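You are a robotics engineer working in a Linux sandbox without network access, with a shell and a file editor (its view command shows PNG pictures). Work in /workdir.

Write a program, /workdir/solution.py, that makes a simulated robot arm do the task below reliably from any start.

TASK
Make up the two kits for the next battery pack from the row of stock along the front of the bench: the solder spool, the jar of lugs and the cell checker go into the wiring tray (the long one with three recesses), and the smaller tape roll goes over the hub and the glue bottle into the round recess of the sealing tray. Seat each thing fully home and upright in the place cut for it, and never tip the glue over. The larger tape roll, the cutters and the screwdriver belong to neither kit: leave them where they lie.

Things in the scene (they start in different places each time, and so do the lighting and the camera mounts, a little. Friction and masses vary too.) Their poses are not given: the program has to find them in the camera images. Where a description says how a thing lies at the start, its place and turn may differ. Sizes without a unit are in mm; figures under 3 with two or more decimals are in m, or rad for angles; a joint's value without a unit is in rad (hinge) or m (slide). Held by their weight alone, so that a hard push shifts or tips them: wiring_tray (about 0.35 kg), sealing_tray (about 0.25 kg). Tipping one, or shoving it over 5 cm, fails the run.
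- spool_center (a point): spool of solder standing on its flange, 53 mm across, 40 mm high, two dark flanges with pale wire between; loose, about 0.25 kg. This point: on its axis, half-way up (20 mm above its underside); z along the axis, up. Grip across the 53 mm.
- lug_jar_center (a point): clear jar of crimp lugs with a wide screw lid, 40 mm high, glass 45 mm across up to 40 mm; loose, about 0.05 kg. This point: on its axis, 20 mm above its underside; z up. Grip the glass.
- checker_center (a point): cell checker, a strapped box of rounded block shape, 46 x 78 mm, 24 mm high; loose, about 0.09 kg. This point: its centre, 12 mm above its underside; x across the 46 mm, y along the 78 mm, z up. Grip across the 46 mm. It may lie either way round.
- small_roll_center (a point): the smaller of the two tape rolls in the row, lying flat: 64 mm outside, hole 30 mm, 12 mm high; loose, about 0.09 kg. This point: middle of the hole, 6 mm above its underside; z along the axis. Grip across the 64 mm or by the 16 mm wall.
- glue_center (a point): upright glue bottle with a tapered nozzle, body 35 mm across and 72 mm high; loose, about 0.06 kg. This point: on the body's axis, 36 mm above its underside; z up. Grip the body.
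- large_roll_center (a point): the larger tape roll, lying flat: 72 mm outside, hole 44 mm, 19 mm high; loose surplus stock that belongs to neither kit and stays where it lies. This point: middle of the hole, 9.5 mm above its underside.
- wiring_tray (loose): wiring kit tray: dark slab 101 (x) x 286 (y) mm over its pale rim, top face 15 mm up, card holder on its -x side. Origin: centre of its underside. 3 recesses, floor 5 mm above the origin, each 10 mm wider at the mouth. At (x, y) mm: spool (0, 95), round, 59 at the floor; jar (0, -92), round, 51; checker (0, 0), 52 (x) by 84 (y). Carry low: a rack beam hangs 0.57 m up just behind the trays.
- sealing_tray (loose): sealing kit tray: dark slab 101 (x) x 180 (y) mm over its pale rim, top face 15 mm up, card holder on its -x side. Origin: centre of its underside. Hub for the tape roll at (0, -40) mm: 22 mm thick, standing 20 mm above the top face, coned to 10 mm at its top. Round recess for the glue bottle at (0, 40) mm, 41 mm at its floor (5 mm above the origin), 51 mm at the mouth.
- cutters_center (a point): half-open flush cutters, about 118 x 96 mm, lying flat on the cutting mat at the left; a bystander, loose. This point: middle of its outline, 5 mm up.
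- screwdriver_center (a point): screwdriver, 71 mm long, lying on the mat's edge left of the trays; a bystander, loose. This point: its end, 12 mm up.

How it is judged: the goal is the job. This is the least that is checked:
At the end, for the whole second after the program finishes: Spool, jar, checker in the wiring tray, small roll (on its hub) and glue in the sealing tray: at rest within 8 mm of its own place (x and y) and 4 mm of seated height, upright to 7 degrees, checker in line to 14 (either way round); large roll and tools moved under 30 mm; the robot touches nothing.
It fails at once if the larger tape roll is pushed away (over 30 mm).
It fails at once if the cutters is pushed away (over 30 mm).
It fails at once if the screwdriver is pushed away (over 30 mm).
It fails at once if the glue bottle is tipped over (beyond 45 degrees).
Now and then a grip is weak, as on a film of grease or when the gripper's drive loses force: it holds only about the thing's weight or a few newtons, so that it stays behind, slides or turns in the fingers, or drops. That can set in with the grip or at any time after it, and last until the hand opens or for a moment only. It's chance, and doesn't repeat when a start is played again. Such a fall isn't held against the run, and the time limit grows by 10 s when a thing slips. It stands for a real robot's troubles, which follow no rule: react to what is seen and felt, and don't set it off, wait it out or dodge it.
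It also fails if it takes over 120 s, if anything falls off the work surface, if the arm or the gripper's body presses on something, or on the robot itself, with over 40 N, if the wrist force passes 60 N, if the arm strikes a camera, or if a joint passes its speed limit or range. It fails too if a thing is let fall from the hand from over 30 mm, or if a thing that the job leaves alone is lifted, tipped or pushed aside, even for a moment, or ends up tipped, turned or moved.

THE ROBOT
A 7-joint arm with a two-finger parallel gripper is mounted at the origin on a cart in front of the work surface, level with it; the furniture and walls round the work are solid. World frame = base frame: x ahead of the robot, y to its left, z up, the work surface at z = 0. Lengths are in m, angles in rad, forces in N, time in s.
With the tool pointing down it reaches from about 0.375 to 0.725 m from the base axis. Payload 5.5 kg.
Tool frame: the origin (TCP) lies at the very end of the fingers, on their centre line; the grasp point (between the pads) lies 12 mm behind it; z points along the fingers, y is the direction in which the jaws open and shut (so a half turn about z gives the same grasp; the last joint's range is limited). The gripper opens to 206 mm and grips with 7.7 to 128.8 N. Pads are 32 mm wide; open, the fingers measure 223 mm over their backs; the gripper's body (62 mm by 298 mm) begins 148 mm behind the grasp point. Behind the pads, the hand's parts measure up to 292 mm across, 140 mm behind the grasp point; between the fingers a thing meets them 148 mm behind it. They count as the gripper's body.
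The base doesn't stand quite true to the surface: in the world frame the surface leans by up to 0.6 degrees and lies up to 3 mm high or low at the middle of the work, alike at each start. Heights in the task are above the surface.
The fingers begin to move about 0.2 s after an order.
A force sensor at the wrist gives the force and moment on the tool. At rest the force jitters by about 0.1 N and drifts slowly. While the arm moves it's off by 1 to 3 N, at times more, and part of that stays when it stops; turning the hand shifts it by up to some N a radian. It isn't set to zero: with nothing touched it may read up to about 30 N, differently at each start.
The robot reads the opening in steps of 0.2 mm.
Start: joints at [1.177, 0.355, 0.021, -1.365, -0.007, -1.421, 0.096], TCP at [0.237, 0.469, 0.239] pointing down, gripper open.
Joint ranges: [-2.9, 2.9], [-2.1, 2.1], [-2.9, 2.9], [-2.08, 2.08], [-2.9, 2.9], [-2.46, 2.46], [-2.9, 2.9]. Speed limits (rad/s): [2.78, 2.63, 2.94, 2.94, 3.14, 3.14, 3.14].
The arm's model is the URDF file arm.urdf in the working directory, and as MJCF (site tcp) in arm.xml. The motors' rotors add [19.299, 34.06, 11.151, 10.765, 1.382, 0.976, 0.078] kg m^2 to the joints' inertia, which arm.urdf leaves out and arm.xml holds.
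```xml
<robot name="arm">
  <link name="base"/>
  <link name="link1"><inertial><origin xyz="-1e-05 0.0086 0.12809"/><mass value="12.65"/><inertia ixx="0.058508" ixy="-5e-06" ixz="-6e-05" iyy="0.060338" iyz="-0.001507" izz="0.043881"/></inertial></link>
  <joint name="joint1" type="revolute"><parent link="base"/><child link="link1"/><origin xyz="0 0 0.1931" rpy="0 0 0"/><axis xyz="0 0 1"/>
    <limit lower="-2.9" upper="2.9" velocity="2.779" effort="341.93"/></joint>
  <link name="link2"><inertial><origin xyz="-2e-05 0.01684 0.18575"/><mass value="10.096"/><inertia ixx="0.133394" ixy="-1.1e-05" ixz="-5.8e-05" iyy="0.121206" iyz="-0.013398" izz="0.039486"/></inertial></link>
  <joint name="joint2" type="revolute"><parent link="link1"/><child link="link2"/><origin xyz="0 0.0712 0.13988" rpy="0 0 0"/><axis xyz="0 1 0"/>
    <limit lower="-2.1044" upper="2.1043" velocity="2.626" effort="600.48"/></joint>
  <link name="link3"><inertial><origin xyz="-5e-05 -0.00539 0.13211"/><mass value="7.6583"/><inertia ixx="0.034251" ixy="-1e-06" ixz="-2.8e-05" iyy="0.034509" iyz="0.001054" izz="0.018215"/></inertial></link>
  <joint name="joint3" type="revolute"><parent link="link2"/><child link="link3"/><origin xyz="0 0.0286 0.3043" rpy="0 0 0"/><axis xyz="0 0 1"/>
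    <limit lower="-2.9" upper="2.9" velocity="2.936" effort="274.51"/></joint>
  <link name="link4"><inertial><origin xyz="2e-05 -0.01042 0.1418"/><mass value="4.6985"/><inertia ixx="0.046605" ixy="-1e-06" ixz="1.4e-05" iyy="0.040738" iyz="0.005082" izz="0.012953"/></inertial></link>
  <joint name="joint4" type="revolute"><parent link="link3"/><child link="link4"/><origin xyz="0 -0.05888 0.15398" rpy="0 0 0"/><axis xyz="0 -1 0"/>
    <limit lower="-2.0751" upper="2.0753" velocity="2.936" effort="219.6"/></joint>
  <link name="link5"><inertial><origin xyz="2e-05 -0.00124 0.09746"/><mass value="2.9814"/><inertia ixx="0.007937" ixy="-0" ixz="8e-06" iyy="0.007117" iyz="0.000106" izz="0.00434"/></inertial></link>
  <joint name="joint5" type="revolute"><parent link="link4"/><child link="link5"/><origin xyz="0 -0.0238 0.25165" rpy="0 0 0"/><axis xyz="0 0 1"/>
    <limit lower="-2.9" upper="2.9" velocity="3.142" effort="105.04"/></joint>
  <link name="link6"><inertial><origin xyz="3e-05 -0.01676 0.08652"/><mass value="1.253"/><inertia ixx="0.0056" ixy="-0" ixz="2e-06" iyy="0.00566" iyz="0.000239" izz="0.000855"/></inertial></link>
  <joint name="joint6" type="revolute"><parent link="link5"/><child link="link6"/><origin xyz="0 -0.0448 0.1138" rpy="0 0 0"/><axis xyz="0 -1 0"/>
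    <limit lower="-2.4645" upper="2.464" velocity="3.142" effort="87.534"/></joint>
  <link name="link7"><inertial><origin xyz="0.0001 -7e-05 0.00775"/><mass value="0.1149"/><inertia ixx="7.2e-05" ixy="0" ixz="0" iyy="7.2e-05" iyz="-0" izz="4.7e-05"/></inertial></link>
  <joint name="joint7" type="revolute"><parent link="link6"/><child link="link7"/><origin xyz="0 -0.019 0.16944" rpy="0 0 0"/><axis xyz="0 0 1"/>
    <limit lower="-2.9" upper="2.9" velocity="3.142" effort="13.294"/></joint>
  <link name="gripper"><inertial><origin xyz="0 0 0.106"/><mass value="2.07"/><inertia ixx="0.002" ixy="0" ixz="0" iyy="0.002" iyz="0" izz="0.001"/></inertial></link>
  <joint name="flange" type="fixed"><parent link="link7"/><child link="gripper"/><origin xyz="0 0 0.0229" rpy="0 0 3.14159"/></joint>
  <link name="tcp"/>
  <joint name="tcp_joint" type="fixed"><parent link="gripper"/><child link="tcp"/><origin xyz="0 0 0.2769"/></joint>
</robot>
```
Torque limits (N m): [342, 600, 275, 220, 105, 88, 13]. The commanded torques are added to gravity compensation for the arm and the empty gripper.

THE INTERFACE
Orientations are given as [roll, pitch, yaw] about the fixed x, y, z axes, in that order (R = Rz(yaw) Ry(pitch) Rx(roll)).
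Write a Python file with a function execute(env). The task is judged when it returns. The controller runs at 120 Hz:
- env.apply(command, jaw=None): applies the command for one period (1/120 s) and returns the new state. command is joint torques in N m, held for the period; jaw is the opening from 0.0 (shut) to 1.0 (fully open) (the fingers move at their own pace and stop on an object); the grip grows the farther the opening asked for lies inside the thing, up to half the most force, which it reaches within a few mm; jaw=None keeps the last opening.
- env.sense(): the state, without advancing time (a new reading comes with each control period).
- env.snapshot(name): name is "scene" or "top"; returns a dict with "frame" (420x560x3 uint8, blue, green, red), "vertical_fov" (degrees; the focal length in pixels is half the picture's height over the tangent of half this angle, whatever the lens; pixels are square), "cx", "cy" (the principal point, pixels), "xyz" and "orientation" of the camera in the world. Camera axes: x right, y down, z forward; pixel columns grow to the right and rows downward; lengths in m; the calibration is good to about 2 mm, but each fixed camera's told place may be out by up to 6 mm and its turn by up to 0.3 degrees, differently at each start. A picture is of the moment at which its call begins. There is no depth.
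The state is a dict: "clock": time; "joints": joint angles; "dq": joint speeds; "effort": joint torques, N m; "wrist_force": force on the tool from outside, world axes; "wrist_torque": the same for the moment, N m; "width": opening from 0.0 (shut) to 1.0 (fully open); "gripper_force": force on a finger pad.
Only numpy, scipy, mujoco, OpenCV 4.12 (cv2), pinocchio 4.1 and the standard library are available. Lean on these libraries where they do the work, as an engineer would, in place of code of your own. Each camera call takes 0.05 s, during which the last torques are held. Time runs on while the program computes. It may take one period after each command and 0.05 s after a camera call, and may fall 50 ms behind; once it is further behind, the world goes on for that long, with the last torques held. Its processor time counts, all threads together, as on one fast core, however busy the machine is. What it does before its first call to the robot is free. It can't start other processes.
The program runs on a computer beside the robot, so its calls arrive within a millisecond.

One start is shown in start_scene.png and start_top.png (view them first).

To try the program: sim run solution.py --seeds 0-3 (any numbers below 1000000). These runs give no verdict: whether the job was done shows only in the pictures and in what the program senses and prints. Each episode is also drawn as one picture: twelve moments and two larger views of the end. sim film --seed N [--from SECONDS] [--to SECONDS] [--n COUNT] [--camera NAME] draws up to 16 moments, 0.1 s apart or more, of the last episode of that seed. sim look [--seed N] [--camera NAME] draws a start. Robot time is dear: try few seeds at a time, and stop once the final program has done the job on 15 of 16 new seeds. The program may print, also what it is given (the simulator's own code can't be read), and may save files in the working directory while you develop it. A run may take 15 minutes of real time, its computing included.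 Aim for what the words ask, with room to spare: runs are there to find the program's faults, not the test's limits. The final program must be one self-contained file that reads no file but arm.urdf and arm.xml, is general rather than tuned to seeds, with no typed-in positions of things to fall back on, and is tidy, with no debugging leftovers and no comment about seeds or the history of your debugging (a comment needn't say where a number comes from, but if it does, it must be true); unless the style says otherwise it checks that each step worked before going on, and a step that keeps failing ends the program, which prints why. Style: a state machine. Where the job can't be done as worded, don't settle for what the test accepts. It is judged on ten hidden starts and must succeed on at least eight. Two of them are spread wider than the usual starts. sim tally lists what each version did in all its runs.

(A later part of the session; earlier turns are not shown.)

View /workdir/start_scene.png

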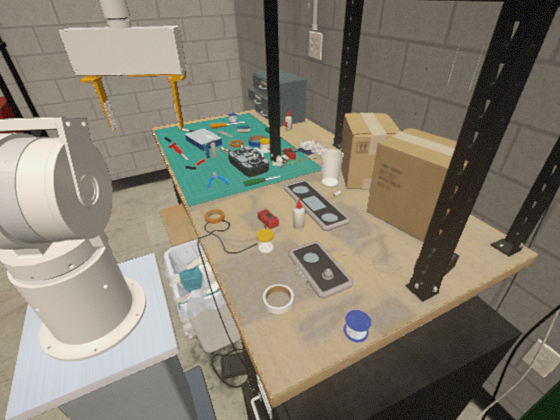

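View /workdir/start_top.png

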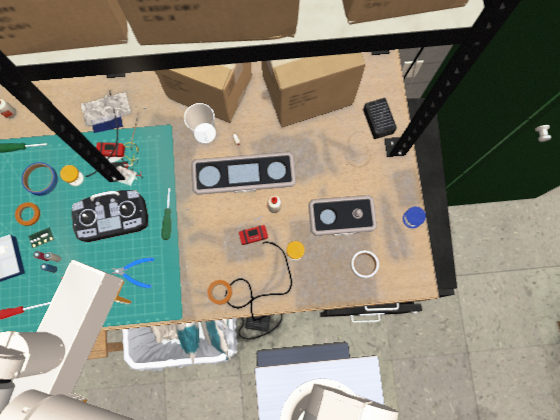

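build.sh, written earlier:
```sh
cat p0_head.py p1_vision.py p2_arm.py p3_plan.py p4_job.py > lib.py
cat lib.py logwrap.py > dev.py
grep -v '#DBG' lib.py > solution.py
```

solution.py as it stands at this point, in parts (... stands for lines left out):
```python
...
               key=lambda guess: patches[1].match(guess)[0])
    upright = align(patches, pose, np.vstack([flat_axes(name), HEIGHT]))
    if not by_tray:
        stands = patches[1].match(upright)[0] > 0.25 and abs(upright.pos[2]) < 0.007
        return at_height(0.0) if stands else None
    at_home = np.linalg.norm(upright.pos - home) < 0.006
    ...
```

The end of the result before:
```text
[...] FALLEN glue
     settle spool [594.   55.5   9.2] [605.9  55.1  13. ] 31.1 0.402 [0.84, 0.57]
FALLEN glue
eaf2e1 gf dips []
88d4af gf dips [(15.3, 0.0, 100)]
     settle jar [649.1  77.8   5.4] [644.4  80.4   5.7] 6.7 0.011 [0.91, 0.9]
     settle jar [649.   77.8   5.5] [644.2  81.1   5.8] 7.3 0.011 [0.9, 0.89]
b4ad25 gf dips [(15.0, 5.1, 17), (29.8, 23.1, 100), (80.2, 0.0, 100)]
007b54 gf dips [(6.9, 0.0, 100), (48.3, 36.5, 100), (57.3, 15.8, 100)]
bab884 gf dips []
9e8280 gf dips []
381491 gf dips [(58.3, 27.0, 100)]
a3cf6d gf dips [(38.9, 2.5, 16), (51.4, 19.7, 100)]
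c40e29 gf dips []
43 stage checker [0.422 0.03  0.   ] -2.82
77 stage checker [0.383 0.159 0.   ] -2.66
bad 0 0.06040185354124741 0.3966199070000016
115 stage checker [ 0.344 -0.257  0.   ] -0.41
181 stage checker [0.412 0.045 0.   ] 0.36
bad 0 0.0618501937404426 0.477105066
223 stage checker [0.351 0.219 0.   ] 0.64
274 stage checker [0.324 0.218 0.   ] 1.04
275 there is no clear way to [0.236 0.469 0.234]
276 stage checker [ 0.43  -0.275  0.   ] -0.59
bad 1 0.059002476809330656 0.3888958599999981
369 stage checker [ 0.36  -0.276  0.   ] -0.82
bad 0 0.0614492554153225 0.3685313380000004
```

```bash
cd /workdir; sed -i 's/abs(upright.pos\[2\]) < 0.007/abs(upright.pos[2]) < 0.012/' p1_vision.py; sh build.sh; sim run dev.py --seeds 100-101 > o4.txt; grep -v -E "corr|trays|drawn|printed|grip [0-9.]+ 64" o4.txt; awk 'length>100{print FILENAME": "FNR": "length}' solution.py; grep -n "_E\b\|DBG" solution.py; python3 -m pyflakes solution.py; wc -l solution.py
```

```bash
cd /workdir; sed -n 1,420p solution.py
```

```bash
cd /workdir; sed -n 420,1000p solution.py | cut -c1-140 | head -c 29500
```

```text
seed 100: ran (69.57 s, 1.66 s of it while the program computed)
  peaks (forces smoothed over 0.04 s; joint_speed as a share of its limit): {'wrist_N': 10.97, 'joint_speed': 0.65}
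       0.1 s  centring the spool to check the cameras
       9.7 s  fetching the checker
         plan [0.411 0.094 0.014 2.083 0.122] [ 0.656  0.172  0.019 -0.111  0.122] 2.99 0.078
         seat True [ 0.04  0.12 -0.83]
         checker [ 1.6 -0.3  0.5] [0.8 0. ]
      22.1 s  fetching the spool
         plan [0.478 0.187 0.017 1.047 0.209] [0.668 0.268 0.022 0.698 0.209] 1.03 0.053
         seat True [ 0.15  0.03 -0.66]
         spool [ 0.2 -0.   0.1] [0. 0.]
      31.7 s  fetching the jar
         plan [0.425 0.28  0.016 1.047 0.122] [0.647 0.082 0.021 0.698 0.122] 0.96 0.045
         seat True [ 0.08 -0.05 -1.32]
         jar [ 0.2 -0.5  0.2] [0. 0.]
      42.1 s  fetching the roll
         plan [ 0.475 -0.138  0.005  1.047  0.209] [ 0.692 -0.147  0.02  -0.349  0.209] 1.78 0.064
         seat True [ 0.1   0.13 -0.86]
         roll [ 0.1 -0.1 -0.4] [0. 0.]
      54.6 s  fetching the glue
         plan [ 0.396 -0.303  0.017  1.047  0.209] [ 0.684 -0.066  0.022  0.349  0.209] 1.89 0.035
         seat True [ 0.09 -0.06 -0.9 ]
         glue [ 0.5 -0.  -0.3] [0. 0.]
      67.8 s  both kits are complete
    LOG 88d4af
seed 101: ran (74.01 s, 2.06 s of it while the program computed)
  peaks (forces smoothed over 0.04 s; joint_speed as a share of its limit): {'wrist_N': 20.11, 'joint_speed': 0.65}
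       0.1 s  centring the jar to check the cameras
      10.2 s  fetching the spool
         plan [ 0.557 -0.24   0.016  0.698  0.122] [0.654 0.058 0.021 0.698 0.122] 0.54 0.053
         seat True [ 0.05 -0.01  0.17]
         spool [-0.5  0.4 -1. ] [0. 0.]
      22.1 s  fetching the jar
         plan [ 0.557 -0.138  0.016  0.698  0.122] [ 0.66  -0.13   0.021 -0.349  0.122] 1.57 0.045
      26.6 s  the jar has slipped
          0.0449 3.2 False [0.05 0.2  0.97 0.7  0.97] [ 0.559 -0.128  0.036  0.673  0.122] True
      30.6 s  fetching the jar
         plan [ 0.559 -0.128  0.016  0.698  0.122] [ 0.66  -0.13   0.021 -0.349  0.122] 1.54 0.045
         seat True [ 0.14  0.05 -0.32]
         jar [-0.1  0.1  0.7] [0. 0.]
      41.7 s  fetching the roll
         plan [0.407 0.178 0.002 1.047 0.   ] [0.521 0.047 0.017 1.047 0.   ] 0.13 0.064
         seat True [ 0.07 -0.03 -0.73]
         roll [-0.1  0.2  0.2] [0. 0.]
      51.8 s  fetching the glue
         plan [ 0.466  0.269  0.016  0.698 -0.122] [ 0.523  0.124  0.021  1.047 -0.122] 1.34 0.035
         seat True [ 0.02  0.12 -0.41]
         glue [-0.1  0.9 -0.9] [0. 0.]
      61.2 s  fetching the checker
         plan [0.532 0.284 0.017 0.238 0.297] [ 0.657 -0.038  0.022  0.023  0.297] 5.81 0.078
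         seat True [ 0.12  0.1  -1.05]
         checker [0.5 0.5 1.9] [0.1 0. ]
      72.3 s  both kits are complete
    LOG b4ad25
2 run
solution.py: 863: 111
solution.py: 1053: 101
1367 solution.py
```

```text
"""Make up the wiring kit and the sealing kit from the stock on the bench.

All geometry is in the bench frame: the robot's frame, levelled so that the work surface is
z = 0.  A thing's origin is the middle of its underside.  Units: m, rad, N, s.
"""
from dataclasses import dataclass, replace
from enum import Enum, auto
from itertools import product

import cv2
import mujoco
import numpy as np
from scipy import ndimage, sparse
from scipy.interpolate import CubicSpline
from scipy.optimize import least_squares
from scipy.sparse.csgraph import dijkstra
from scipy.spatial.transform import Rotation

cv2.setNumThreads(1)

# ---------------------------------------------------------------------------- the cell

# The surface in the robot's frame, z = a + b x + c y, measured by touching it.
SURFACE = (0.0047, -0.0049, 0.0017)
LEVEL = Rotation.from_rotvec([-SURFACE[2], SURFACE[1], 0.0]).as_matrix()
WORK_X, WORK_Y = (0.28, 0.79), (-0.37, 0.37)   # the bare bench, right of the cutting mat
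UP = np.array([0.0, 0.0, 1.0])


def to_bench(point):
    return LEVEL @ (np.asarray(point) - SURFACE[0] * UP)


def turn_z(angle):
    c, s = np.cos(angle), np.sin(angle)
    return np.array([[c, -s, 0.0], [s, c, 0.0], [0.0, 0.0, 1.0]])


def heading(angle):
    return np.array([np.cos(angle), np.sin(angle), 0.0])


def wrap(angle, period=2 * np.pi):
    return (angle + period / 2) % period - period / 2


# -------------------------------------------------------------------------- the things


def drum(radius, z0, z1, top_radius=None, y=0.0):
    """Corner points of an upright cylinder or cone."""
    a = np.linspace(0, 2 * np.pi, 24, endpoint=False)
    return np.vstack([np.c_[r * np.cos(a), y + r * np.sin(a), np.full(a.size, z)]
                      for r, z in ((radius, z0), (top_radius or radius, z1))])


def block(size_x, size_y, z0, z1):
    """Corner points of a box."""
    return np.array([[x * size_x / 2, y * size_y / 2, z]
                     for x in (-1, 1) for y in (-1, 1) for z in (z0, z1)])


@dataclass(frozen=True)
class Shape:
    colour: str
    parts: tuple      # convex parts, bottom first, each with 1 (in that colour), 0 or UNSURE
    size: tuple       # outside x, y, z
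    mark: float       # height of the middle of the coloured part
    round: bool = True


# The parts are sized as the colour masks show them, which is a little under their true size.
UNSURE = 2
SHAPES = {
    "spool": Shape("blue", ((drum(.0254, 0, .001), 1), (drum(.0205, .001, .0375), 0),
                            (drum(.0254, .0375, .0385), 1)), (.053, .053, .040), .030),
    "jar": Shape("yellow", ((drum(.0215, 0, .0425), 0), (drum(.0227, .0425, .0495), 1)),
                 (.045, .045, .052), .046),
    "checker": Shape("red", ((block(.0332, .0713, .0025, .0217), 1),
                             (block(.018, .022, .0217, .0217), UNSURE)),
                     (.046, .078, .024), .012, round=False),
    "roll": Shape("orange", ((drum(.0311, 0, .0098), 1), (drum(.0216, .0098, .0098), 0)),
                  (.064, .064, .012), .008),
    "glue": Shape("red", ((drum(.0175, 0, .066), UNSURE), (drum(.0175, .066, .072, .012), 0),
                          (drum(.0073, .072, .0817), 1), (drum(.0015, .0817, .104), 1)),
                  (.035, .035, .113), .078),
    "large roll": Shape("pale", ((drum(.036, 0, .019), 1), (drum(.030, .019, .019), 0)),
                        (.072, .072, .019), .012),
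    "wiring tray": Shape("dark", ((block(.101, .286, 0, .014), 0),
                                  (block(.0747, .2596, .014, .014), 1),
                                  (drum(.0299, .0064, .0064, y=.095), 0),
                                  (block(.0528, .0848, .0064, .0064), 0),
                                  (drum(.0259, .0064, .0064, y=-.092), 0)),
                         (.101, .286, .015), .014, round=False),
    "sealing tray": Shape("dark", ((block(.101, .180, 0, .014), 0),
                                   (block(.0747, .1534, .014, .014), 1),
                                   (drum(.0209, .0064, .0064, y=.040), 0),
                                   (drum(.016, .015, .035, .008, y=-.040), UNSURE)),
                          (.101, .180, .015), .014, round=False),
}
# The glue's cap alone says little about its tilt, so its whole outline is fitted as well.
WHOLE_BOTTLE = replace(SHAPES["glue"], colour="changed",
                       parts=((drum(.018, 0, .066), 1), (drum(.018, .066, .074, .012), 1),
                              (drum(.009, .074, .084), 1), (drum(.005, .084, .112, .002), 1)))
TRAYS = ("wiring tray", "sealing tray")
# Where each thing belongs: the tray, and the thing's origin in that tray's frame.
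HOMES = {
    "checker": ("wiring tray", (0.0, 0.0, .005)),
    "spool": ("wiring tray", (0.0, .095, .005)),
    "jar": ("wiring tray", (0.0, -.092, .005)),
    "roll": ("sealing tray", (0.0, -.040, .015)),
    "glue": ("sealing tray", (0.0, .040, .005)),
}


@dataclass(frozen=True)
class Pose:
    pos: np.ndarray
    rot: np.ndarray

    def __call__(self, points):
        return np.asarray(points) @ self.rot.T + self.pos

    @property
    def yaw(self):
        return np.arctan2(self.rot[1, 0], self.rot[0, 0])

    @property
    def tilt(self):
        return np.arccos(np.clip(self.rot[2, 2], -1, 1))

    def nudged(self, step, pivot):
        """Shifted by step[:3] and turned by step[3:] about the point `pivot` up its axis."""
        rot = cv2.Rodrigues(step[3:])[0] @ self.rot
        return Pose(self.pos + step[:3] + pivot * (self.rot[:, 2] - rot[:, 2]), rot)


def outline(name, pose):
    return pose(np.vstack([points for points, _ in SHAPES[name].parts]))


# ------------------------------------------------------------------------------ vision


def ramp(value, zero, one):
    return np.clip((value - zero) / (one - zero), 0.0, 1.0)


class View:
    """One picture and the camera that took it; `backdrop` is the same view without the stock."""

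    def __init__(self, shot, correction=np.zeros(6), backdrop=None):
        self.shot, self.correction, self.backdrop = shot, correction, backdrop
        self.frame = shot["frame"]
        self.focal = self.frame.shape[0] / 2 / np.tan(np.radians(shot["vertical_fov"]) / 2)
        self.centre = np.array([shot["cx"], shot["cy"]])
        self.pos = to_bench(shot["xyz"]) + correction[:3]
        self.rot = (cv2.Rodrigues(correction[3:])[0] @ LEVEL
                    @ Rotation.from_euler("xyz", shot["orientation"]).as_matrix())
        self.masks = {}

    def project(self, points):
        p = (points - self.pos) @ self.rot
        return self.focal * p[..., :2] / p[..., 2:] + self.centre

    def lift(self, pixel, z):
        """The point at height z that is seen at this pixel."""
        ray = self.rot @ np.append((pixel - self.centre) / self.focal, 1.0)
        return self.pos + ray * (z - self.pos[2]) / ray[2]

    def mask(self, colour):
        """How surely each pixel has this colour, from 0 to 1."""
        if colour == "changed" and colour not in self.masks:
            change = cv2.absdiff(self.frame, self.backdrop.frame).max(2).astype(np.float32)
            self.masks[colour] = cv2.morphologyEx(ramp(change, 15, 40), cv2.MORPH_CLOSE,
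                                                  np.ones((3, 3)))
        if colour not in self.masks:
            hue, sat, val = cv2.split(cv2.cvtColor(self.frame.astype(np.float32) / 255,
                                                   cv2.COLOR_BGR2HSV))
            bench_sat, bench_val = (np.median(self.rectify(c, 0.0, 0.02)[0]) for c in (sat, val))
            if colour == "dark":
                slab = np.percentile(self.rectify(val, 0.0, 0.01)[0], 3)
                mask = ramp((val - slab) / (bench_val - slab), .52, .15)
            elif colour == "pale":
                mask = ramp(sat / bench_sat, .75, .35) * ramp(val / bench_val, .55, .7)
            else:
                middle, near, far, dull, vivid = {"blue": (228, 25, 60, .08, .40),
                                                  "yellow": (47, 7, 11, .42, .72),
                                                  "orange": (28, 8, 12, .42, .72),
                                                  "red": (0, 11, 21, .30, .62)}[colour]
                mask = (ramp(np.abs(wrap(hue - middle, 360)), far, near)
                        * ramp(sat, dull, vivid) * ramp(val / bench_val, .35, .5))
            self.masks[colour] = mask.astype(np.float32)
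        return self.masks[colour]

    def without_stock(self, world):
        """This view with the things to be moved painted over in the colour of the bench."""
        frame = self.frame.copy()
        bench = np.median(self.rectify(frame, 0.0, 0.02)[0], axis=(0, 1)).tolist()
        for name in HOMES:
            hull = cv2.convexHull(self.project(outline(name, world[name])).astype(np.int32))
            cv2.fillConvexPoly(frame, hull, bench)
            cv2.polylines(frame, [hull], True, bench, 7)
        backdrop = View({**self.shot, "frame": frame}, self.correction)
        backdrop.masks["changed"] = (frame != self.frame).any(2).astype(np.float32)
        return backdrop

    def rectify(self, image, z, cell):
        """The image resampled on a grid over the work area at height z, and that grid."""
        grid = np.stack(np.meshgrid(np.arange(*WORK_X, cell), np.arange(*WORK_Y, cell), [z],
                                    indexing="ij"), -1)[:, :, 0]
        pixels = self.project(grid).astype(np.float32)
        return cv2.remap(image, pixels, None, cv2.INTER_LINEAR), grid


class Patch:
    """The part of a picture round a thing, for comparison with drawings of that thing."""

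    ZOOM = 4

    def __init__(self, view, name, pose, blockers=(), margin=7, shape=None):
        self.view, self.shape = view, shape or SHAPES[name]
        pixels = view.project(outline(name, pose))
        limit = np.array(view.frame.shape[1::-1])
        self.low = np.clip(pixels.min(0).astype(int) - margin, 0, limit - 2)
        self.size = np.clip(pixels.max(0).astype(int) + margin, self.low + 2, limit) - self.low
        seen = self.crop(view.mask(self.shape.colour))
        if name == "checker":   # bridge its dark straps
            seen = cv2.morphologyEx(seen, cv2.MORPH_CLOSE,
                                    cv2.getStructuringElement(cv2.MORPH_ELLIPSE, (5, 5)))
        elif name in TRAYS:     # even out glare on the slab
            seen = seen / np.maximum(cv2.dilate(seen, np.ones((9, 9))), 0.4)
        self.seen = cv2.GaussianBlur(seen, (0, 0), 0.7)
        hidden = self.shrink(self.paint([(points, 1) for points in blockers]))
        if view.backdrop and name in HOMES:   # a thing cannot be seen against its own colour
            hidden += self.crop(view.backdrop.mask(self.shape.colour)) > 0.4
        self.open = cv2.dilate(hidden, np.ones((3, 3))) < 0.1

    def crop(self, image):
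        (u, v), (w, h) = self.low, self.size
        return image[v:v + h, u:u + w]

    def paint(self, parts):
        canvas = np.zeros(self.size[::-1] * self.ZOOM, np.uint8)
        for points, value in parts:
            pixels = (self.view.project(points) - self.low + 0.5) * self.ZOOM - 0.5
            cv2.fillConvexPoly(canvas, cv2.convexHull(np.rint(pixels * 16).astype(np.int32)),
                               value, shift=4)
        return canvas

    def shrink(self, canvas):
        return cv2.resize(canvas.astype(np.float32), tuple(self.size),
                          interpolation=cv2.INTER_AREA)

    def labels(self, pose):
        from_above = (self.view.pos - pose.pos) @ pose.rot[:, 2] > 0
        parts = self.shape.parts if from_above else self.shape.parts[::-1]
        return self.paint([(pose(points), value) for points, value in parts])

    def draw(self, pose):
        return cv2.GaussianBlur(self.shrink(self.labels(pose) == 1), (0, 0), 0.9)

    def telling(self, pose):
        """The pixels that tell where the thing is: on or beside it, and not hidden."""
        labels = self.labels(pose)
        near = cv2.dilate(self.shrink(labels == 1), np.ones((7, 7))) > 0.2
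        return near & self.open & (self.shrink(labels == UNSURE) < 0.3)

    def match(self, pose):
        """Overlap of picture and drawing (0 to 1), and the share of the drawing in sight."""
        drawn, use = self.draw(pose), self.telling(pose)
        a, b = drawn[use], self.seen[use]
        return (np.minimum(a, b).sum() / (np.maximum(a, b).sum() + 1e-6),
                drawn[self.open].sum() / (drawn.sum() + 1e-6))


# Directions in which a fit may move a pose: rows of (shift, turn).
FREE = np.eye(6)
FLAT, FLAT_TURN, HEIGHT = FREE[[0, 1]], FREE[[0, 1, 5]], FREE[[2]]


def align(patches, pose, axes, rounds=6):
    """Gauss-Newton fit of the drawing to the pictures, along the chosen axes of the pose."""
    shape = patches[0].shape
    steps = axes * np.repeat([.0015, .003 / max(shape.size)], 3)
    for _ in range(rounds):
        uses = [patch.telling(pose) for patch in patches]

        def misfit(step):
            moved = pose.nudged(step, shape.mark)
            return np.concatenate([(patch.draw(moved) - patch.seen)[use]
                                   for patch, use in zip(patches, uses)])

        slopes = np.array([(misfit(step) - misfit(-step)) / 2 for step in steps])
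        move = -np.linalg.solve(slopes @ slopes.T + 0.02 * np.eye(len(steps)),
                                slopes @ misfit(np.zeros(6)))
        pose = pose.nudged(np.clip(move, -4, 4) @ steps, shape.mark)
        if np.abs(move).max() < 0.1:
            break
    return pose


def blockers_of(view, name, pose, world):
    """Outlines of the other things that may hide this one, or be mistaken for it."""
    def distance(p):
        return np.linalg.norm((p.pos - view.pos)[:2])
    return [outline(other, p) for other, p in world.items()
            if other != name and other not in TRAYS
            and (name in TRAYS or distance(p) < distance(pose)
                 or SHAPES[other].colour == SHAPES[name].colour)]


def flat_axes(name):
    return FLAT if SHAPES[name].round else FLAT_TURN


def guess_tray(view, name):
    """Search the work area for the tray's pattern of dark slab and pale recesses."""
    cell, shape = 0.005, SHAPES[name]
    dark, grid = view.rectify(view.mask("dark"), shape.mark, cell)
    dark = cv2.copyMakeBorder(dark, 20, 20, 20, 20, cv2.BORDER_CONSTANT)
    best = (-1.0, None)
    for yaw in np.radians(np.arange(-180, 180, 5)):
        half = np.ceil(np.abs(turn_z(yaw)[:2, :2]) @ shape.size[:2] / 2 / cell).astype(int)
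        pattern = np.zeros(2 * half + 1, np.float32)
        for points, value in shape.parts:
            corners = ((points @ turn_z(yaw).T)[:, :2] / cell + half)[:, ::-1]
            cv2.fillConvexPoly(pattern, cv2.convexHull(np.rint(corners * 16).astype(np.int32)),
                               (-1.0, 1.0, 0.0)[value], shift=4)
        scores = cv2.matchTemplate(2 * dark - 1, pattern / np.abs(pattern).sum(), cv2.TM_CCORR)
        _, score, _, at = cv2.minMaxLoc(scores)
        if score > best[0]:
            xy = grid[0, 0, :2] + (np.array(at[::-1]) + half - 20) * cell
            best = (score, Pose(np.append(xy, 0.0), turn_z(yaw)))
    return [best[1], Pose(best[1].pos, best[1].rot @ turn_z(np.pi))]


def guess_large_roll(view):
    """Search the work area for a thin ring that is paler than what lies in and round it."""
    cell, shape = 0.002, SHAPES["large roll"]
    pale, grid = view.rectify(view.mask("pale") - view.mask("dark"), shape.size[2], cell)
    r = np.hypot(*np.mgrid[-24:25, -24:25]) * cell
    ring = np.abs(r - .033) < .003
    beside = (r < .025) | (np.abs(r - .045) < .003)
    score = (cv2.filter2D(np.maximum(pale, 0), -1, ring / ring.sum())
             - cv2.filter2D(np.abs(pale), -1, beside / beside.sum()))
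    at = np.unravel_index(score.argmax(), score.shape)
    return [Pose(grid[at] * [1, 1, 0], np.eye(3))]


def blobs(view, name):
    """Bench points of each patch of the thing's colour within the work area."""
    shape = SHAPES[name]
    mask, grid = view.rectify(view.mask(shape.colour), shape.mark, 0.002)
    labels, count = ndimage.label(cv2.morphologyEx(mask, cv2.MORPH_CLOSE, np.ones((5, 5))) > .5)
    sizes = np.bincount(labels.ravel())[1:]
    return [grid[labels == k + 1] for k in np.argsort(-sizes)[:4] if sizes[k] >= 15]


def guess_by_colour(view, name):
    guesses = []
    for points in blobs(view, name):
        across = np.linalg.eigh(np.cov(points[:, :2].T))[1][:, 0]
        yaw = 0.0 if SHAPES[name].round else np.arctan2(across[1], across[0])
        guesses.append(Pose(points.mean(0) * [1, 1, 0], turn_z(yaw)))
    return guesses


def locate(view, name, guesses, world):
    """Fit each guess to the picture from above; the best match and its pose."""
    best = (0.0, None)
    for guess in guesses:
        patch = Patch(view, name, guess,
                      blockers_of(view, name, guess, world) if name in TRAYS else ())
        pose = align([patch], guess, flat_axes(name))
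        score = patch.match(pose)[0]
        if name == "glue":
            shoulder = patch.shrink(patch.paint([(pose(drum(.015, .072, .072)), 1),
                                                 (pose(drum(.011, .072, .086)), 0)]))
            pale = (shoulder * patch.crop(view.mask("pale"))).sum() / shoulder.sum()
            score *= np.interp(pale, [0.0, 0.3], [0.65, 1.0])
        if score > best[0]:
            best = (score, pose)
    return best


def settle(top, scene, name, world, may_tilt):
    """Refine the pose of a thing that has been handled, with both cameras.

    Together they also tell its height and tilt.  None if it does not stand on its underside.
    """
    pose, shape, home = world[name], SHAPES[name], home_of(name, world).pos
    mark = top.project(pose(shape.mark * UP))

    def at_height(z):
        return Pose(top.lift(mark, z + shape.mark) - shape.mark * UP, pose.rot)

    to_tray = min(distance_to(tray, world[tray], pose.pos[:2]) for tray in TRAYS)
    by_tray = to_tray < (max(shape.size[:2]) + shape.mark) / 2
    patches = [Patch(top, name, pose),
               Patch(scene, name, pose, blockers_of(scene, name, pose, world), margin=14)]
    if patches[1].match(pose)[1] < 0.4:   # hidden from the side: go by what lies under it
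        seated = at_height(home[2])
        if np.linalg.norm(seated.pos - home) < 0.006:
            return seated
        return at_height(TRAY_TOP * (to_tray == 0))
    pose = max(map(at_height, np.arange(0, 0.036, 0.005) if by_tray else [0.0]),
               key=lambda guess: patches[1].match(guess)[0])
    upright = align(patches, pose, np.vstack([flat_axes(name), HEIGHT]))
    if not by_tray:
        stands = patches[1].match(upright)[0] > 0.25 and abs(upright.pos[2]) < 0.012
        return at_height(0.0) if stands else None
    at_home = np.linalg.norm(upright.pos - home) < 0.006
    if at_home and not (may_tilt and shape.size[2] > 0.03):   # flat things cannot lean there
        return upright
    if name == "glue":
        others = [outline(other, p) for other, p in world.items() if other not in (name, *TRAYS)]
        whole = [Patch(view, name, upright, others, 14, WHOLE_BOTTLE) for view in (top, scene)]
        if min(patch.match(upright)[1] for patch in whole) < 0.4:
            return upright if upright.pos[2] > 0.003 else at_height(0.0)
```

```text
            return upright if upright.pos[2] > 0.003 else at_height(0.0)
        patches += whole
    free = align(patches, upright, FREE, rounds=14)
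    gain = sum(patch.match(free)[0] - patch.match(upright)[0] for patch in patches)
    if (free.tilt > np.radians(45) and gain > 0.1) or patches[1].match(free)[0] < 0.2:
        return None
    # Leaning on a tray raises the middle of the underside; a fit without that is noise.
    raised_by = free.pos[2] - home[2] * at_home
    if free.tilt > np.radians(7) and gain > 0.025 * len(patches) and raised_by > 0.002:
        return free
    if upright.pos[2] < 0.003:
        return at_height(0.0)
    return upright if at_home or abs(upright.pos[2] - TRAY_TOP) < 0.002 else free


def calibrate(top, scene, world, known):
    """Corrections to the told camera poses (top, scene).

    They make both cameras agree on everything in `world`, and put the things in `known`, a list
    of (pixel from above, height, direction, distance along it), where the jaws left them.
    """
    pairs = []
    for name, pose in world.items():
        if name == "large roll":
            continue
        shape = SHAPES[name]
        patch = Patch(scene, name, pose, blockers_of(scene, name, pose, world), margin=10)
        aside = align([patch], pose, flat_axes(name), rounds=10)
        if min(patch.match(aside)) > 0.55:
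            for y in (-0.3, 0.3) if name in TRAYS else (0.0,):
                mark = [0.0, y * shape.size[1], shape.mark]
                pairs.append((top.project(pose(mark)), pose(mark)[2], scene.project(aside(mark))))
    spread = np.tile([0.0035] * 3 + [0.003] * 3, 2)

    def misfit(x):
        a, b = (View(v.shot, c) for v, c in zip((top, scene), np.split(x * spread, 2)))
        agree = [(b.project(a.lift(pixel, z)) - other) / 0.35 for pixel, z, other in pairs]
        felt = [(a.lift(pixel, z) @ axis - along) / 0.0004 for pixel, z, axis, along in known]
        return np.concatenate([x, felt, *agree])

    fit = least_squares(misfit, np.zeros(12), loss="soft_l1", f_scale=2.0, xtol=1e-3)
    return np.split(fit.x * spread, 2)


# ----------------------------------------------------------------------------- the arm

DT = 1 / 120
FULL_OPENING = 0.206
SPEED_LIMIT = np.array([2.78, 2.63, 2.94, 2.94, 3.14, 3.14, 3.14])
DRY_FRICTION = np.array([16.0, 28.0, 13.0, 8.5, 4.4, 4.3, 0.45])
WET_FRICTION = np.array([11.0, 20.0, 9.0, 5.0, 2.2, 2.3, 0.2])
BANDWIDTH = np.array([30.0, 30.0, 30.0, 30.0, 36.0, 36.0, 40.0])
MOVING = [0, 1, 3, 4, 5, 6]   # joint 3 keeps its angle, which leaves one solution per pose


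def tool_rot(yaw, lean):
    """The tool pointing down, its tip swung about the jaw axis by `lean` towards `yaw`."""
    c, s = np.cos(lean), np.sin(lean)
    return turn_z(yaw) @ np.array([[c, 0.0, s], [0.0, -1.0, 0.0], [s, 0.0, -c]])


def arm_spec():
    spec = mujoco.MjSpec.from_file("arm.xml")
    spec.option.gravity = [0, 0, 0]
    first = spec.body("link1")
    first.pos = to_bench(first.pos)
    first.quat = Rotation.from_matrix(LEVEL).as_quat()[[3, 0, 1, 2]]
    return spec


class Kinematics:
    """Maps joint angles to and from a hand pose: (x, y, z, yaw, lean)."""

    def __init__(self):
        self.model = arm_spec().compile()
        self.data = mujoco.MjData(self.model)
        self.jacobian = np.zeros((6, 7))

    def tool(self, q):
        self.data.qpos[:] = q
        mujoco.mj_kinematics(self.model, self.data)
        return Pose(self.data.site_xpos[0].copy(), self.data.site_xmat[0].reshape(3, 3).copy())

    def hand(self, q):
        tool = self.tool(q)
        yaw = q[0] - q[6] + wrap(tool.yaw - q[0] + q[6])
        return np.append(tool.pos, [yaw, np.arcsin(tool.rot[2, 0])])

    def solve(self, hand, q):
        """Joint angles for the hand pose, starting from q; None if it is out of reach."""
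        q, rot = q.copy(), tool_rot(*hand[3:])
        for _ in range(15):
            tool = self.tool(q)
            error = np.append(hand[:3] - tool.pos, cv2.Rodrigues(rot @ tool.rot.T)[0])
            if np.abs(error).max() < 2e-6:
                return q if np.all(np.abs(q) < self.model.jnt_range[:, 1] - 0.04) else None
            mujoco.mj_comPos(self.model, self.data)
            mujoco.mj_jacSite(self.model, self.data, self.jacobian[:3], self.jacobian[3:], 0)
            step = np.linalg.solve(self.jacobian[:, MOVING], error)
            q[MOVING] += step / max(1.0, np.abs(step).max() / 0.4)
        return None

    def trace(self, hands, q):
        """Joint angles along a series of hand poses; None if any is out of reach."""
        path = []
        for hand in hands:
            q = self.solve(hand, q)
            if q is None:
                return None
            path.append(q)
        return np.array(path)


class Fault(Exception):
    """The job cannot go on."""


class Arm:
    """Computed-torque servo, with the moves and jaw actions built on it."""

    def __init__(self, env, kinematics):
        self.env, self.kin = env, kinematics
        self.dyn = mujoco.MjData(kinematics.model)
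        self.state = env.sense()
        self.q = np.array(self.state["joints"])
        self.ticked = self.clock     # when self.q, the set point, was last given
        self.integral = np.zeros(7)
        self.force = np.array(self.state["wrist_force"])
        self.jaw = FULL_OPENING

    @property
    def clock(self):
        return self.state["clock"]

    @property
    def opening(self):
        return self.state["width"] * FULL_OPENING

    @property
    def hand(self):
        return self.kin.hand(self.q)

    def tick(self, q, v=np.zeros(7), a=np.zeros(7)):
        model, w = self.kin.model, BANDWIDTH
        error = q - self.state["joints"]
        self.integral = np.clip(self.integral + error * DT, -4e-4, 4e-4)
        self.dyn.qpos[:], self.dyn.qvel[:] = self.state["joints"], v
        self.dyn.qacc[:] = (a + w ** 2 * error + 1.6 * w * (v - self.state["dq"])
                            + w ** 3 / 6 * self.integral)
        mujoco.mj_kinematics(model, self.dyn)
        mujoco.mj_comPos(model, self.dyn)
        mujoco.mj_comVel(model, self.dyn)
        torque = np.zeros(7)
        mujoco.mj_rne(model, self.dyn, 1, torque)
        torque += (model.dof_armature * self.dyn.qacc
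                   + DRY_FRICTION * np.tanh(v / 0.003) + WET_FRICTION * v)
        self.q, self.ticked = q, self.clock
        self.send(torque)

    def send(self, torque):
        self.state = self.env.apply(torque, self.jaw / FULL_OPENING)
        self.force += 0.3 * (self.state["wrist_force"] - self.force)

    def hold(self, seconds):
        for _ in range(round(seconds / DT)):
            self.tick(self.q)

    def rest(self):
        """Leave the arm to gravity compensation and friction, so that there is time to think."""
        self.integral[:] = 0
        self.send(np.zeros(7))

    def follow(self, path, speed, accel=4.0, stop=None):
        """Run through the joint path; returns False if `stop` cut it short."""
        tips = np.array([self.kin.tool(q).pos for q in path])
        spans = np.maximum(np.linalg.norm(np.diff(tips, axis=0), axis=1) / speed,
                           (np.abs(np.diff(path, axis=0)) / (0.65 * SPEED_LIMIT)).max(1))
        knots = np.append(0, np.cumsum(spans + 1e-6))
        curve, length = CubicSpline(knots, path, bc_type="natural"), knots[-1]
        rate = np.abs(curve(knots, 1)).max()
        run_up = max(1.5 * rate / accel, 0.15)
        top = min(1.0, np.sqrt(length / run_up),
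                  np.sqrt(accel / (np.abs(curve(knots, 2)).max() + 1e-9)))
        run_up *= top
        total = length / top + run_up
        times = np.linspace(0, total, 400)
        pace = top * np.sin(np.pi / 2 * np.clip(np.minimum(times, total - times) / run_up,
                                                0, 1)) ** 2
        progress = CubicSpline(times, pace).antiderivative()
        self.state = self.env.sense()
        start = self.clock
        while (t := self.clock - start) < total:
            s, ds, dds = (progress(t, k) for k in range(3))
            v = curve(s, 1) * ds
            self.tick(curve(s), v, curve(s, 1) * dds + curve(s, 2) * ds ** 2)
            if stop and stop():
                self.brake(v)
                return False
        self.tick(path[-1])
        return True

    def brake(self, v):
        ticks = int(np.abs(v).max() / 7.0 / DT) + 1
        self.q = self.q + v * (self.clock - self.ticked - DT)
        for k in range(ticks):
            now = v * (1 - (k + 1) / ticks)
            self.tick(self.q + now * DT, now, -v / (ticks * DT))

    def line(self, hand, speed, stop=None):
        path = self.kin.trace(np.linspace(self.hand, hand, 12), self.q)
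        if path is None:
            raise Fault(f"the arm cannot reach {np.round(hand[:3], 3)}")
        return self.follow(path, speed, stop=stop)

    def bumped(self, limit):
        """A stop condition: the wrist force has changed by more than `limit`."""
        zero = self.force.copy()
        return lambda: np.linalg.norm(self.force - zero) > limit

    def creep(self, hand):
        q = self.kin.solve(hand, self.q)
        if q is None:
            raise Fault(f"the arm cannot reach {np.round(hand[:3], 3)}")
        self.tick(q, (q - self.q) / DT)

    def press_down(self, expected_z, lowest_z, patience):
        """Lower the hand until it is supported, giving way to side forces.

        Support met above `expected_z` is leant on for up to `patience` seconds, so that the
        thing can slide down a slope.  Returns whether any support was met.
        """
        hand, zero, velocity, leant = self.hand, self.force.copy(), np.zeros(3), 0.0
        while hand[2] > lowest_z:
            force = self.force - zero
            if force[2] > 4.0:
                leant += DT
                if hand[2] < expected_z + 0.001 or leant > patience:
                    return True
            side = np.linalg.norm(force[:2])
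            give = force[:2] / (side + 1e-9) * np.clip(0.004 * (side - 2.0), 0, 0.012)
            down = np.interp(hand[2] - expected_z, [0.0006, 0.002], [0.004, 0.014])
            wanted = np.append(give, np.interp(force[2], [2, 7, 12, 30], [-down, 0, 0.002, 0.04]))
            velocity += 0.3 * (wanted - velocity)
            hand[:3] += velocity * DT
            self.creep(hand)
        return False

    def open_to(self, opening):
        self.jaw, deadline = opening, self.clock + 1.5
        while abs(self.opening - opening) > 0.002 and self.clock < deadline:
            self.tick(self.q)

    def close_on(self, width, speed=0.07):
        """Close on a thing of this width; returns the opening at which the jaws stop.

        The hand gives way upwards, as the pads may wedge a tilted thing against its support.
        """
        hand, zero, rise = self.hand, self.force[2], 0.0
        for _ in range(round(((self.jaw - width + 0.017) / speed + 0.25) / DT)):
            self.jaw = max(self.jaw - speed * DT, width - 0.017)
            rise += 0.4 * (np.clip(0.002 * (self.force[2] - zero - 8.0), 0, 0.05) - rise)
            hand[2] += rise * DT
            self.creep(hand)
        # Full grip, but little travel left for the jaws to snap through should the thing slip.
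        self.jaw = max(self.jaw, self.opening - 0.005)
        return self.opening

    def snapshot(self, camera):
        shot = self.env.snapshot(camera)
        self.state = self.env.sense()
        return shot


# ---------------------------------------------------------------------------- planning

HOVER = 0.14          # height at which the empty hand travels: above the glue's nozzle
SWING = 0.06          # height at which it turns between two squeezes of the same thing
TRAY_TOP, HUB_TOP = 0.015, 0.035
FINGER_GAP = 0.009    # between each pad and the thing when the jaws are open round it
# Fixed furniture, measured in the camera pictures: x, y and z ranges, and the room to leave.
FURNITURE = (
    ((0.692, 1.10), (-0.33, 0.52), (0.567, 0.66), 0.030),    # rack beam and shelf
    ((0.682, 0.74), (-0.325, -0.265), (0.0, 1.2), 0.030),    # rack posts
    ((0.682, 0.74), (0.465, 0.525), (0.0, 1.2), 0.030),
    ((0.795, 1.10), (-0.20, 0.35), (0.0, 0.25), 0.025),      # cartons
    ((0.755, 0.85), (0.195, 0.285), (0.0, 0.12), 0.020),     # beaker
    ((0.280, 0.85), (0.350, 1.00), (0.0, 0.03), 0.015),      # the mat, with the tools on it
    ((0.500, 0.85), (0.385, 1.00), (0.0, 0.09), 0.020),      # taller clutter on the mat
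    ((-0.13, 0.13), (-0.13, 0.13), (0.0, 0.45), 0.020),      # the robot's own column
)
TOO_CLOSE = 0.8       # share of the wanted room that a move may use up


def finger(side):
    """Corner points of a finger about its pad's face, in the tool frame."""
    return np.array([[x, side * y, z] for x in (-.016, .016)
                     for y, z in ((0, 0), (.0085, 0), (0, -.15), (.022, -.15))])


HAND_BODY = block(.062, .298, -.275, -.150)


def hand_outlines(tool, opening):
    return [tool(HAND_BODY)] + [tool(finger(s) + [0, s * opening / 2, 0]) for s in (1, -1)]


class Room:
    """A MuJoCo model of the arm among the furniture and the things, to measure clearance."""

    def __init__(self):
        spec = arm_spec()
        kind = mujoco.mjtGeom
        robot = dict(contype=1, conaffinity=0, density=1)

        def hull(body, points, **options):
            name = f"hull{len(spec.meshes)}"
            spec.add_mesh(name=name, uservert=points.ravel())
            body.add_geom(type=kind.mjGEOM_MESH, meshname=name, **options)

        for link, ends, radius in (("link6", [0, -.035, 0, 0, .125, 0], .058),
                                   ("link6", [0, -.019, 0, 0, -.019, .19], .040),
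                                   ("link4", [0, -.024, 0, 0, -.024, .31], .060)):
            spec.body(link).add_geom(type=kind.mjGEOM_CYLINDER, fromto=ends,
                                     size=[radius, 0, 0], **robot)
        tip = spec.body("gripper").add_body(pos=spec.site("tcp").pos)
        hull(tip, HAND_BODY, **robot)
        for side in (1, -1):
            slide = tip.add_body(mass=0.1, inertia=[1e-4] * 3, explicitinertial=True)
            slide.add_joint(type=mujoco.mjtJoint.mjJNT_SLIDE, axis=[0, side, 0])
            hull(slide, finger(side), **robot)
        for *ranges, room in FURNITURE:
            spec.worldbody.add_geom(type=kind.mjGEOM_BOX, pos=np.mean(ranges, axis=1),
                                    size=np.ptp(ranges, axis=1) / 2, margin=room, contype=0)
        for name, shape in SHAPES.items():
            x, y, z = shape.size
            solids = [drum(x / 2, 0, z) if shape.round else block(x, y, 0, z)]
            if name == "glue":
                solids = [drum(x / 2, 0, .074), drum(.009, .074, z, .003)]
            elif name == "sealing tray":
                solids.append(drum(.011, z, HUB_TOP, y=-.040))
            body = spec.worldbody.add_body(name=name, mocap=True)
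            for points in solids:
                hull(body, points, contype=0, margin=0.010 if name in TRAYS else 0.016)
        self.model = spec.compile()
        self.data = mujoco.MjData(self.model)

    def arrange(self, world, without=()):
        for name, pose in world.items():
            k = self.model.body(name).mocapid[0]
            self.data.mocap_pos[k] = pose.pos - UP * (name in without)
            mujoco.mju_mat2Quat(self.data.mocap_quat[k], pose.rot.ravel())

    def crowding(self, path, opening):
        """0 if the joint path leaves all the wanted room, rising to 1 where it touches."""
        worst = 0.0
        for q in path:
            self.data.qpos[:7], self.data.qpos[7:] = q, opening / 2
            mujoco.mj_kinematics(self.model, self.data)
            mujoco.mj_collision(self.model, self.data)
            if self.data.ncon:
                wanted = self.model.geom_margin[self.data.contact.geom].sum(1)
                worst = max(worst, (1 - self.data.contact.dist / wanted).max())
        return worst


def raised(hand, z=HOVER):
    """The hand drawn back along its fingers to height z."""
    back = (z - hand[2]) * (UP - np.tan(hand[4]) * heading(hand[3]))
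    return hand + np.append(back, [0, 0])


def turnings(count):
    """Ways to spread the hand's turn along a path: evenly, late, or early."""
    u = np.linspace(0, 1, count)
    return [v ** 2 * (3 - 2 * v) for v in (u, ramp(u, 0.45, 1.0), ramp(u, 0.0, 0.55))]


def home_of(name, world):
    tray, spot = HOMES[name]
    return Pose(world[tray](spot), world[tray].rot)


def distance_to(name, pose, points):
    """Distance on the bench from each (x, y) to the thing's footprint."""
    shape = SHAPES[name]
    if pose.tilt > 0.5:
        ends = pose([[0, 0, 0], [0, 0, shape.size[2]]])[:, :2]
        spine = np.linspace(*ends, 6)
        return (np.linalg.norm(points[..., None, :] - spine, axis=-1).min(-1)
                - max(shape.size[:2]) / 2)
    local = (points - pose.pos[:2]) @ turn_z(pose.yaw)[:2, :2]
    if shape.round:
        return np.linalg.norm(local, axis=-1) - shape.size[0] / 2
    return np.linalg.norm(np.maximum(np.abs(local) - np.array(shape.size[:2]) / 2, 0), axis=-1)


def handy_spots(name, world):
    """A few poses on the bare bench, at a comfortable reach and not far from the thing."""
    spots = np.array([r * heading(a) for r in np.arange(0.46, 0.59, 0.03)
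                      for a in np.arange(-0.45, 0.51, 0.08)])
    room = np.min([distance_to(other, pose, spots[:, :2])
                   for other, pose in world.items() if other != name], axis=0)
    merit = (np.minimum(room, 0.08) - 0.2 * np.abs(np.linalg.norm(spots, axis=1) - 0.53)
             - 0.03 * np.linalg.norm(spots - world[name].pos, axis=1))
    return [Pose(spots[k], turn_z(home_of(name, world).yaw + turn))
            for k in np.argsort(-merit)[:4] for turn in (np.pi / 2, 0.0)
            if room[k] > max(SHAPES[name].size[:2]) / 2 + 0.015]


@dataclass(frozen=True)
class Stance:
    """The hand round a thing."""
    hand: np.ndarray
    q: np.ndarray
    cost: float


@dataclass(frozen=True)
class Transfer:
    """How one thing is taken from where it is to `goal`."""
    name: str
    goal: Pose
    width: float
    pick: Stance
    carry: np.ndarray     # joint path from above the thing to above the goal
    place: Stance
    cost: float


class Planner:
    def __init__(self, kinematics):
        self.kin, self.room = kinematics, Room()

    def stance(self, hand, opening, q_now):
        """The hand pose with its cost, if the hand can get there from above."""
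        bearing = np.arctan2(hand[1], hand[0])
        seed = np.array([bearing, 0.6, q_now[2], -1.4, 0.0, -1.1, bearing - hand[3]])
        if abs(seed[6]) > 2.8:
            return None
        path = self.kin.trace([raised(hand), raised(hand, (hand[2] + HOVER) / 2), hand], seed)
        if path is None:
            return None
        crowding = self.room.crowding(path, opening)
        return Stance(hand, path[-1], 6 * crowding ** 2 + 20 * crowding ** 6) if crowding < TOO_CLOSE else None

    def travel(self, q, goal, opening, world):
        """A joint path at travelling height, swinging round the base, to the hand pose `goal`."""
        def polar(hand):
            return np.array([np.hypot(*hand[:2]), np.arctan2(hand[1], hand[0]), *hand[2:]])

        self.room.arrange(world)
        start, end = polar(self.kin.hand(q)), polar(goal)
        u = np.linspace(0, 1, 25)[:, None]
        best = (np.inf, None)
        gentle, prompt = np.sin(np.pi * u), np.sin(np.pi / 2 * ramp(np.abs(u - 0.5), 0.5, 0.25))
        for tuck in (0.0, 0.05 * gentle, 0.10 * gentle, 0.08 * prompt, 0.14 * prompt):
            for turning in (u, *turnings(len(u))):
                way = start + u * (end - start)
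                way[:, 3:] = start[3:] + np.outer(turning, (end - start)[3:])
                way[:, :1] -= tuck
                hands = np.c_[way[:, :1] * np.c_[np.cos(way[:, 1]), np.sin(way[:, 1])], way[:, 2:]]
                path = self.kin.trace(hands, q)
                if path is not None:
                    crowding = self.room.crowding(path, opening)
                    if crowding <= max(0.3, self.room.crowding(path[[0, -1]], opening) + 0.05):
                        return path
                    best = min(best, (crowding, path), key=lambda option: option[0])
        if best[0] > 0.9:
            raise Fault(f"there is no clear way to {np.round(goal[:3], 3)}")
        return best[1]

    def centring(self, world, q_now, gap):
        """A round thing with room all about it, and two stances at right angles round it."""
        middle = np.mean([world[tray].pos for tray in TRAYS], axis=0)
        options = []
        for lean, (name, z, dislike) in product(np.radians([0, 10, -10]), (
                ("spool", .020, 0), ("jar", .020, 0), ("roll", .005, 1), ("glue", .020, 2))):
            if lean and options:
                break
            self.room.arrange(world, without=[name])
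            pos, opening = world[name].pos, SHAPES[name].size[0] + 2 * gap
            stances = [self.stance(np.array([*pos[:2], z, yaw, lean]), opening, q_now)
                       for yaw in np.radians(np.arange(-180, 181, 15))]
            for first, second in zip(stances, stances[6:]):
                if first and second:
                    swing = np.linspace(raised(first.hand, SWING), raised(second.hand, SWING), 7)
                    path = self.kin.trace(swing, first.q)
                    if path is not None and (crowding := self.room.crowding(path, opening)) < .5:
                        cost = (first.cost + second.cost + 6 * crowding ** 2 + dislike
                                + 3 * np.linalg.norm(pos - middle) + 0.05 * abs(first.q[6]))
                        options.append((cost, name, first, second))
        if not options:
            raise Fault("no thing stands free enough to check the cameras on")
        return min(options, key=lambda option: option[0])[1:]

    def route(self, name, world, goal, detour):
        """Points for the thing's underside: round the other things, and as low as may be.

        `detour` weighs going round a thing against going over it.
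        """
        x, y, _ = SHAPES[name].size
        own = x / 2 if SHAPES[name].round else np.hypot(x, y) / 2
        reach = np.hypot(max(x, y) / 2 + 0.009, 0.016) + 0.005
        hub = home_of("roll", world).pos[:2]

        def floor(points, spare):
            height = HUB_TOP * (np.linalg.norm(points - hub, axis=-1) < reach + spare + 0.011)
            for other, pose in world.items():
                if other != name:
                    top = (pose.pos[2] + SHAPES[other].size[2] if pose.tilt < 0.1
                           else outline(other, pose)[:, 2].max() + 0.01)
                    # A close neighbour need not be climbed over, only not be approached.
                    berth = np.clip(distance_to(other, pose, world[name].pos[:2]) - 0.003,
                                    own + 0.004, reach) + spare
                    height = np.maximum(height, top * (distance_to(other, pose, points) < berth))
            return height

        cell = 0.01
        grid = np.stack(np.meshgrid(np.arange(*WORK_X, cell), np.arange(*WORK_Y, cell),
                                    indexing="ij"), -1)
        radius = np.linalg.norm(grid, axis=-1)
        post = np.linalg.norm(grid - [FURNITURE[1][0][0], FURNITURE[1][1][1]], axis=-1)
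        cramped = (ramp(radius, .46, .40) + ramp(radius, .68, .74) + ramp(post, .19, .14)
                   + ramp(grid[..., 0], .61, .68) + ramp(grid[..., 0], .36, .32)
                   + ramp(np.abs(grid[..., 1]), .28, .32))
        toll = 1 + 20 * cramped + detour * (150 * floor(grid, 0.004) + 40 * floor(grid, 0.02))
        index = np.arange(toll.size).reshape(toll.shape)
        a, b = (np.concatenate([part.ravel() for part in parts]) for parts in (
            (index[:-1], index[:, :-1], index[:-1, :-1], index[:-1, 1:]),
            (index[1:], index[:, 1:], index[1:, 1:], index[1:, :-1])))
        grid, toll = grid.reshape(-1, 2), toll.ravel()
        graph = sparse.csr_matrix((np.linalg.norm(grid[a] - grid[b], axis=1)
                                   * (toll[a] + toll[b]), (a, b)), shape=(toll.size,) * 2)
        ends = np.array([world[name].pos, goal])
        first, last = (np.linalg.norm(grid - end[:2], axis=1).argmin() for end in ends)
        towards = dijkstra(graph, directed=False, indices=last, return_predecessors=True)[1]
        nodes = [first]
        while nodes[-1] != last:
            nodes.append(towards[nodes[-1]])
        way = np.vstack([ends[0, :2], grid[nodes[1:-1]], ends[1, :2]])
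        padded = np.pad(way, ((8, 8), (0, 0)), mode="reflect", reflect_type="odd")
        way = ndimage.gaussian_filter1d(padded, 2.0, axis=0)[8:-8]
        if len(way) < 12:
            way = np.linspace(way[0], way[-1], 12)
        z = floor(way, 0.0)
        z[0] = max(z[0], ends[0, 2])
        z = ndimage.maximum_filter1d(z, 7)
        return np.c_[way, ndimage.gaussian_filter1d(z, 1.5, mode="nearest") + 0.010]

    def transfer(self, name, goal, world, q_now, camera_pos, thorough):
        """The cheapest way to bring the thing to the goal, or None if there is none.

        A thorough search takes a more direct route and tries more ways to turn the hand on it.
        """
        shape, start = SHAPES[name], world[name]
        into = [HOMES[name][0]] if goal.pos[2] > 0.002 else []
        under = [tray for tray in TRAYS if start.pos[2] > 0.002
                 and distance_to(tray, world[tray], start.pos[:2]) < max(shape.size[:2]) / 2]
        # The fingertips stay above the tray's top face, where the thing is and where it goes.
        sunk = any(distance_to(tray, world[tray], start.pos[:2]) == 0 for tray in under)
        depth = max((TRAY_TOP - goal.pos[2]) * len(into), (TRAY_TOP - start.pos[2]) * sunk, 0.0)
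        depth += 0.002 if shape.size[2] < 0.03 else 0.004
        way = self.route(name, world, goal.pos, detour=0.1 if thorough else 1.0)
        watch = 2.0 if name == "glue" else 1.0
        grips = [(shape.size[0], np.pi / 2, 0.0)]
        if not shape.round:
            grips.append((shape.size[1], 0.0, 0.7))

        def hand_at(pos, yaw, lean, tip):
            """The hand on a thing that is tipped by `tip` about the jaw axis."""
            height = depth + 0.016 * abs(np.sin(lean))
            ahead = np.tan(lean) * (min(shape.size[2], 0.07) - height) / 2
            return np.append(pos + tool_rot(yaw, tip) @ [ahead, 0, -height], [yaw, lean + tip])

        def stances(pose, width, turn, lean, without):
            self.room.arrange(world, without)
            if shape.round and pose.tilt < 0.01:
                yaws = np.radians(np.arange(-200, 201, 20))
            elif shape.round:
                yaws = (np.arctan2(*pose.rot[1::-1, 2])
                        + np.add.outer(np.pi * np.arange(-1, 2), [-0.5, 0, 0.5]).ravel())
```

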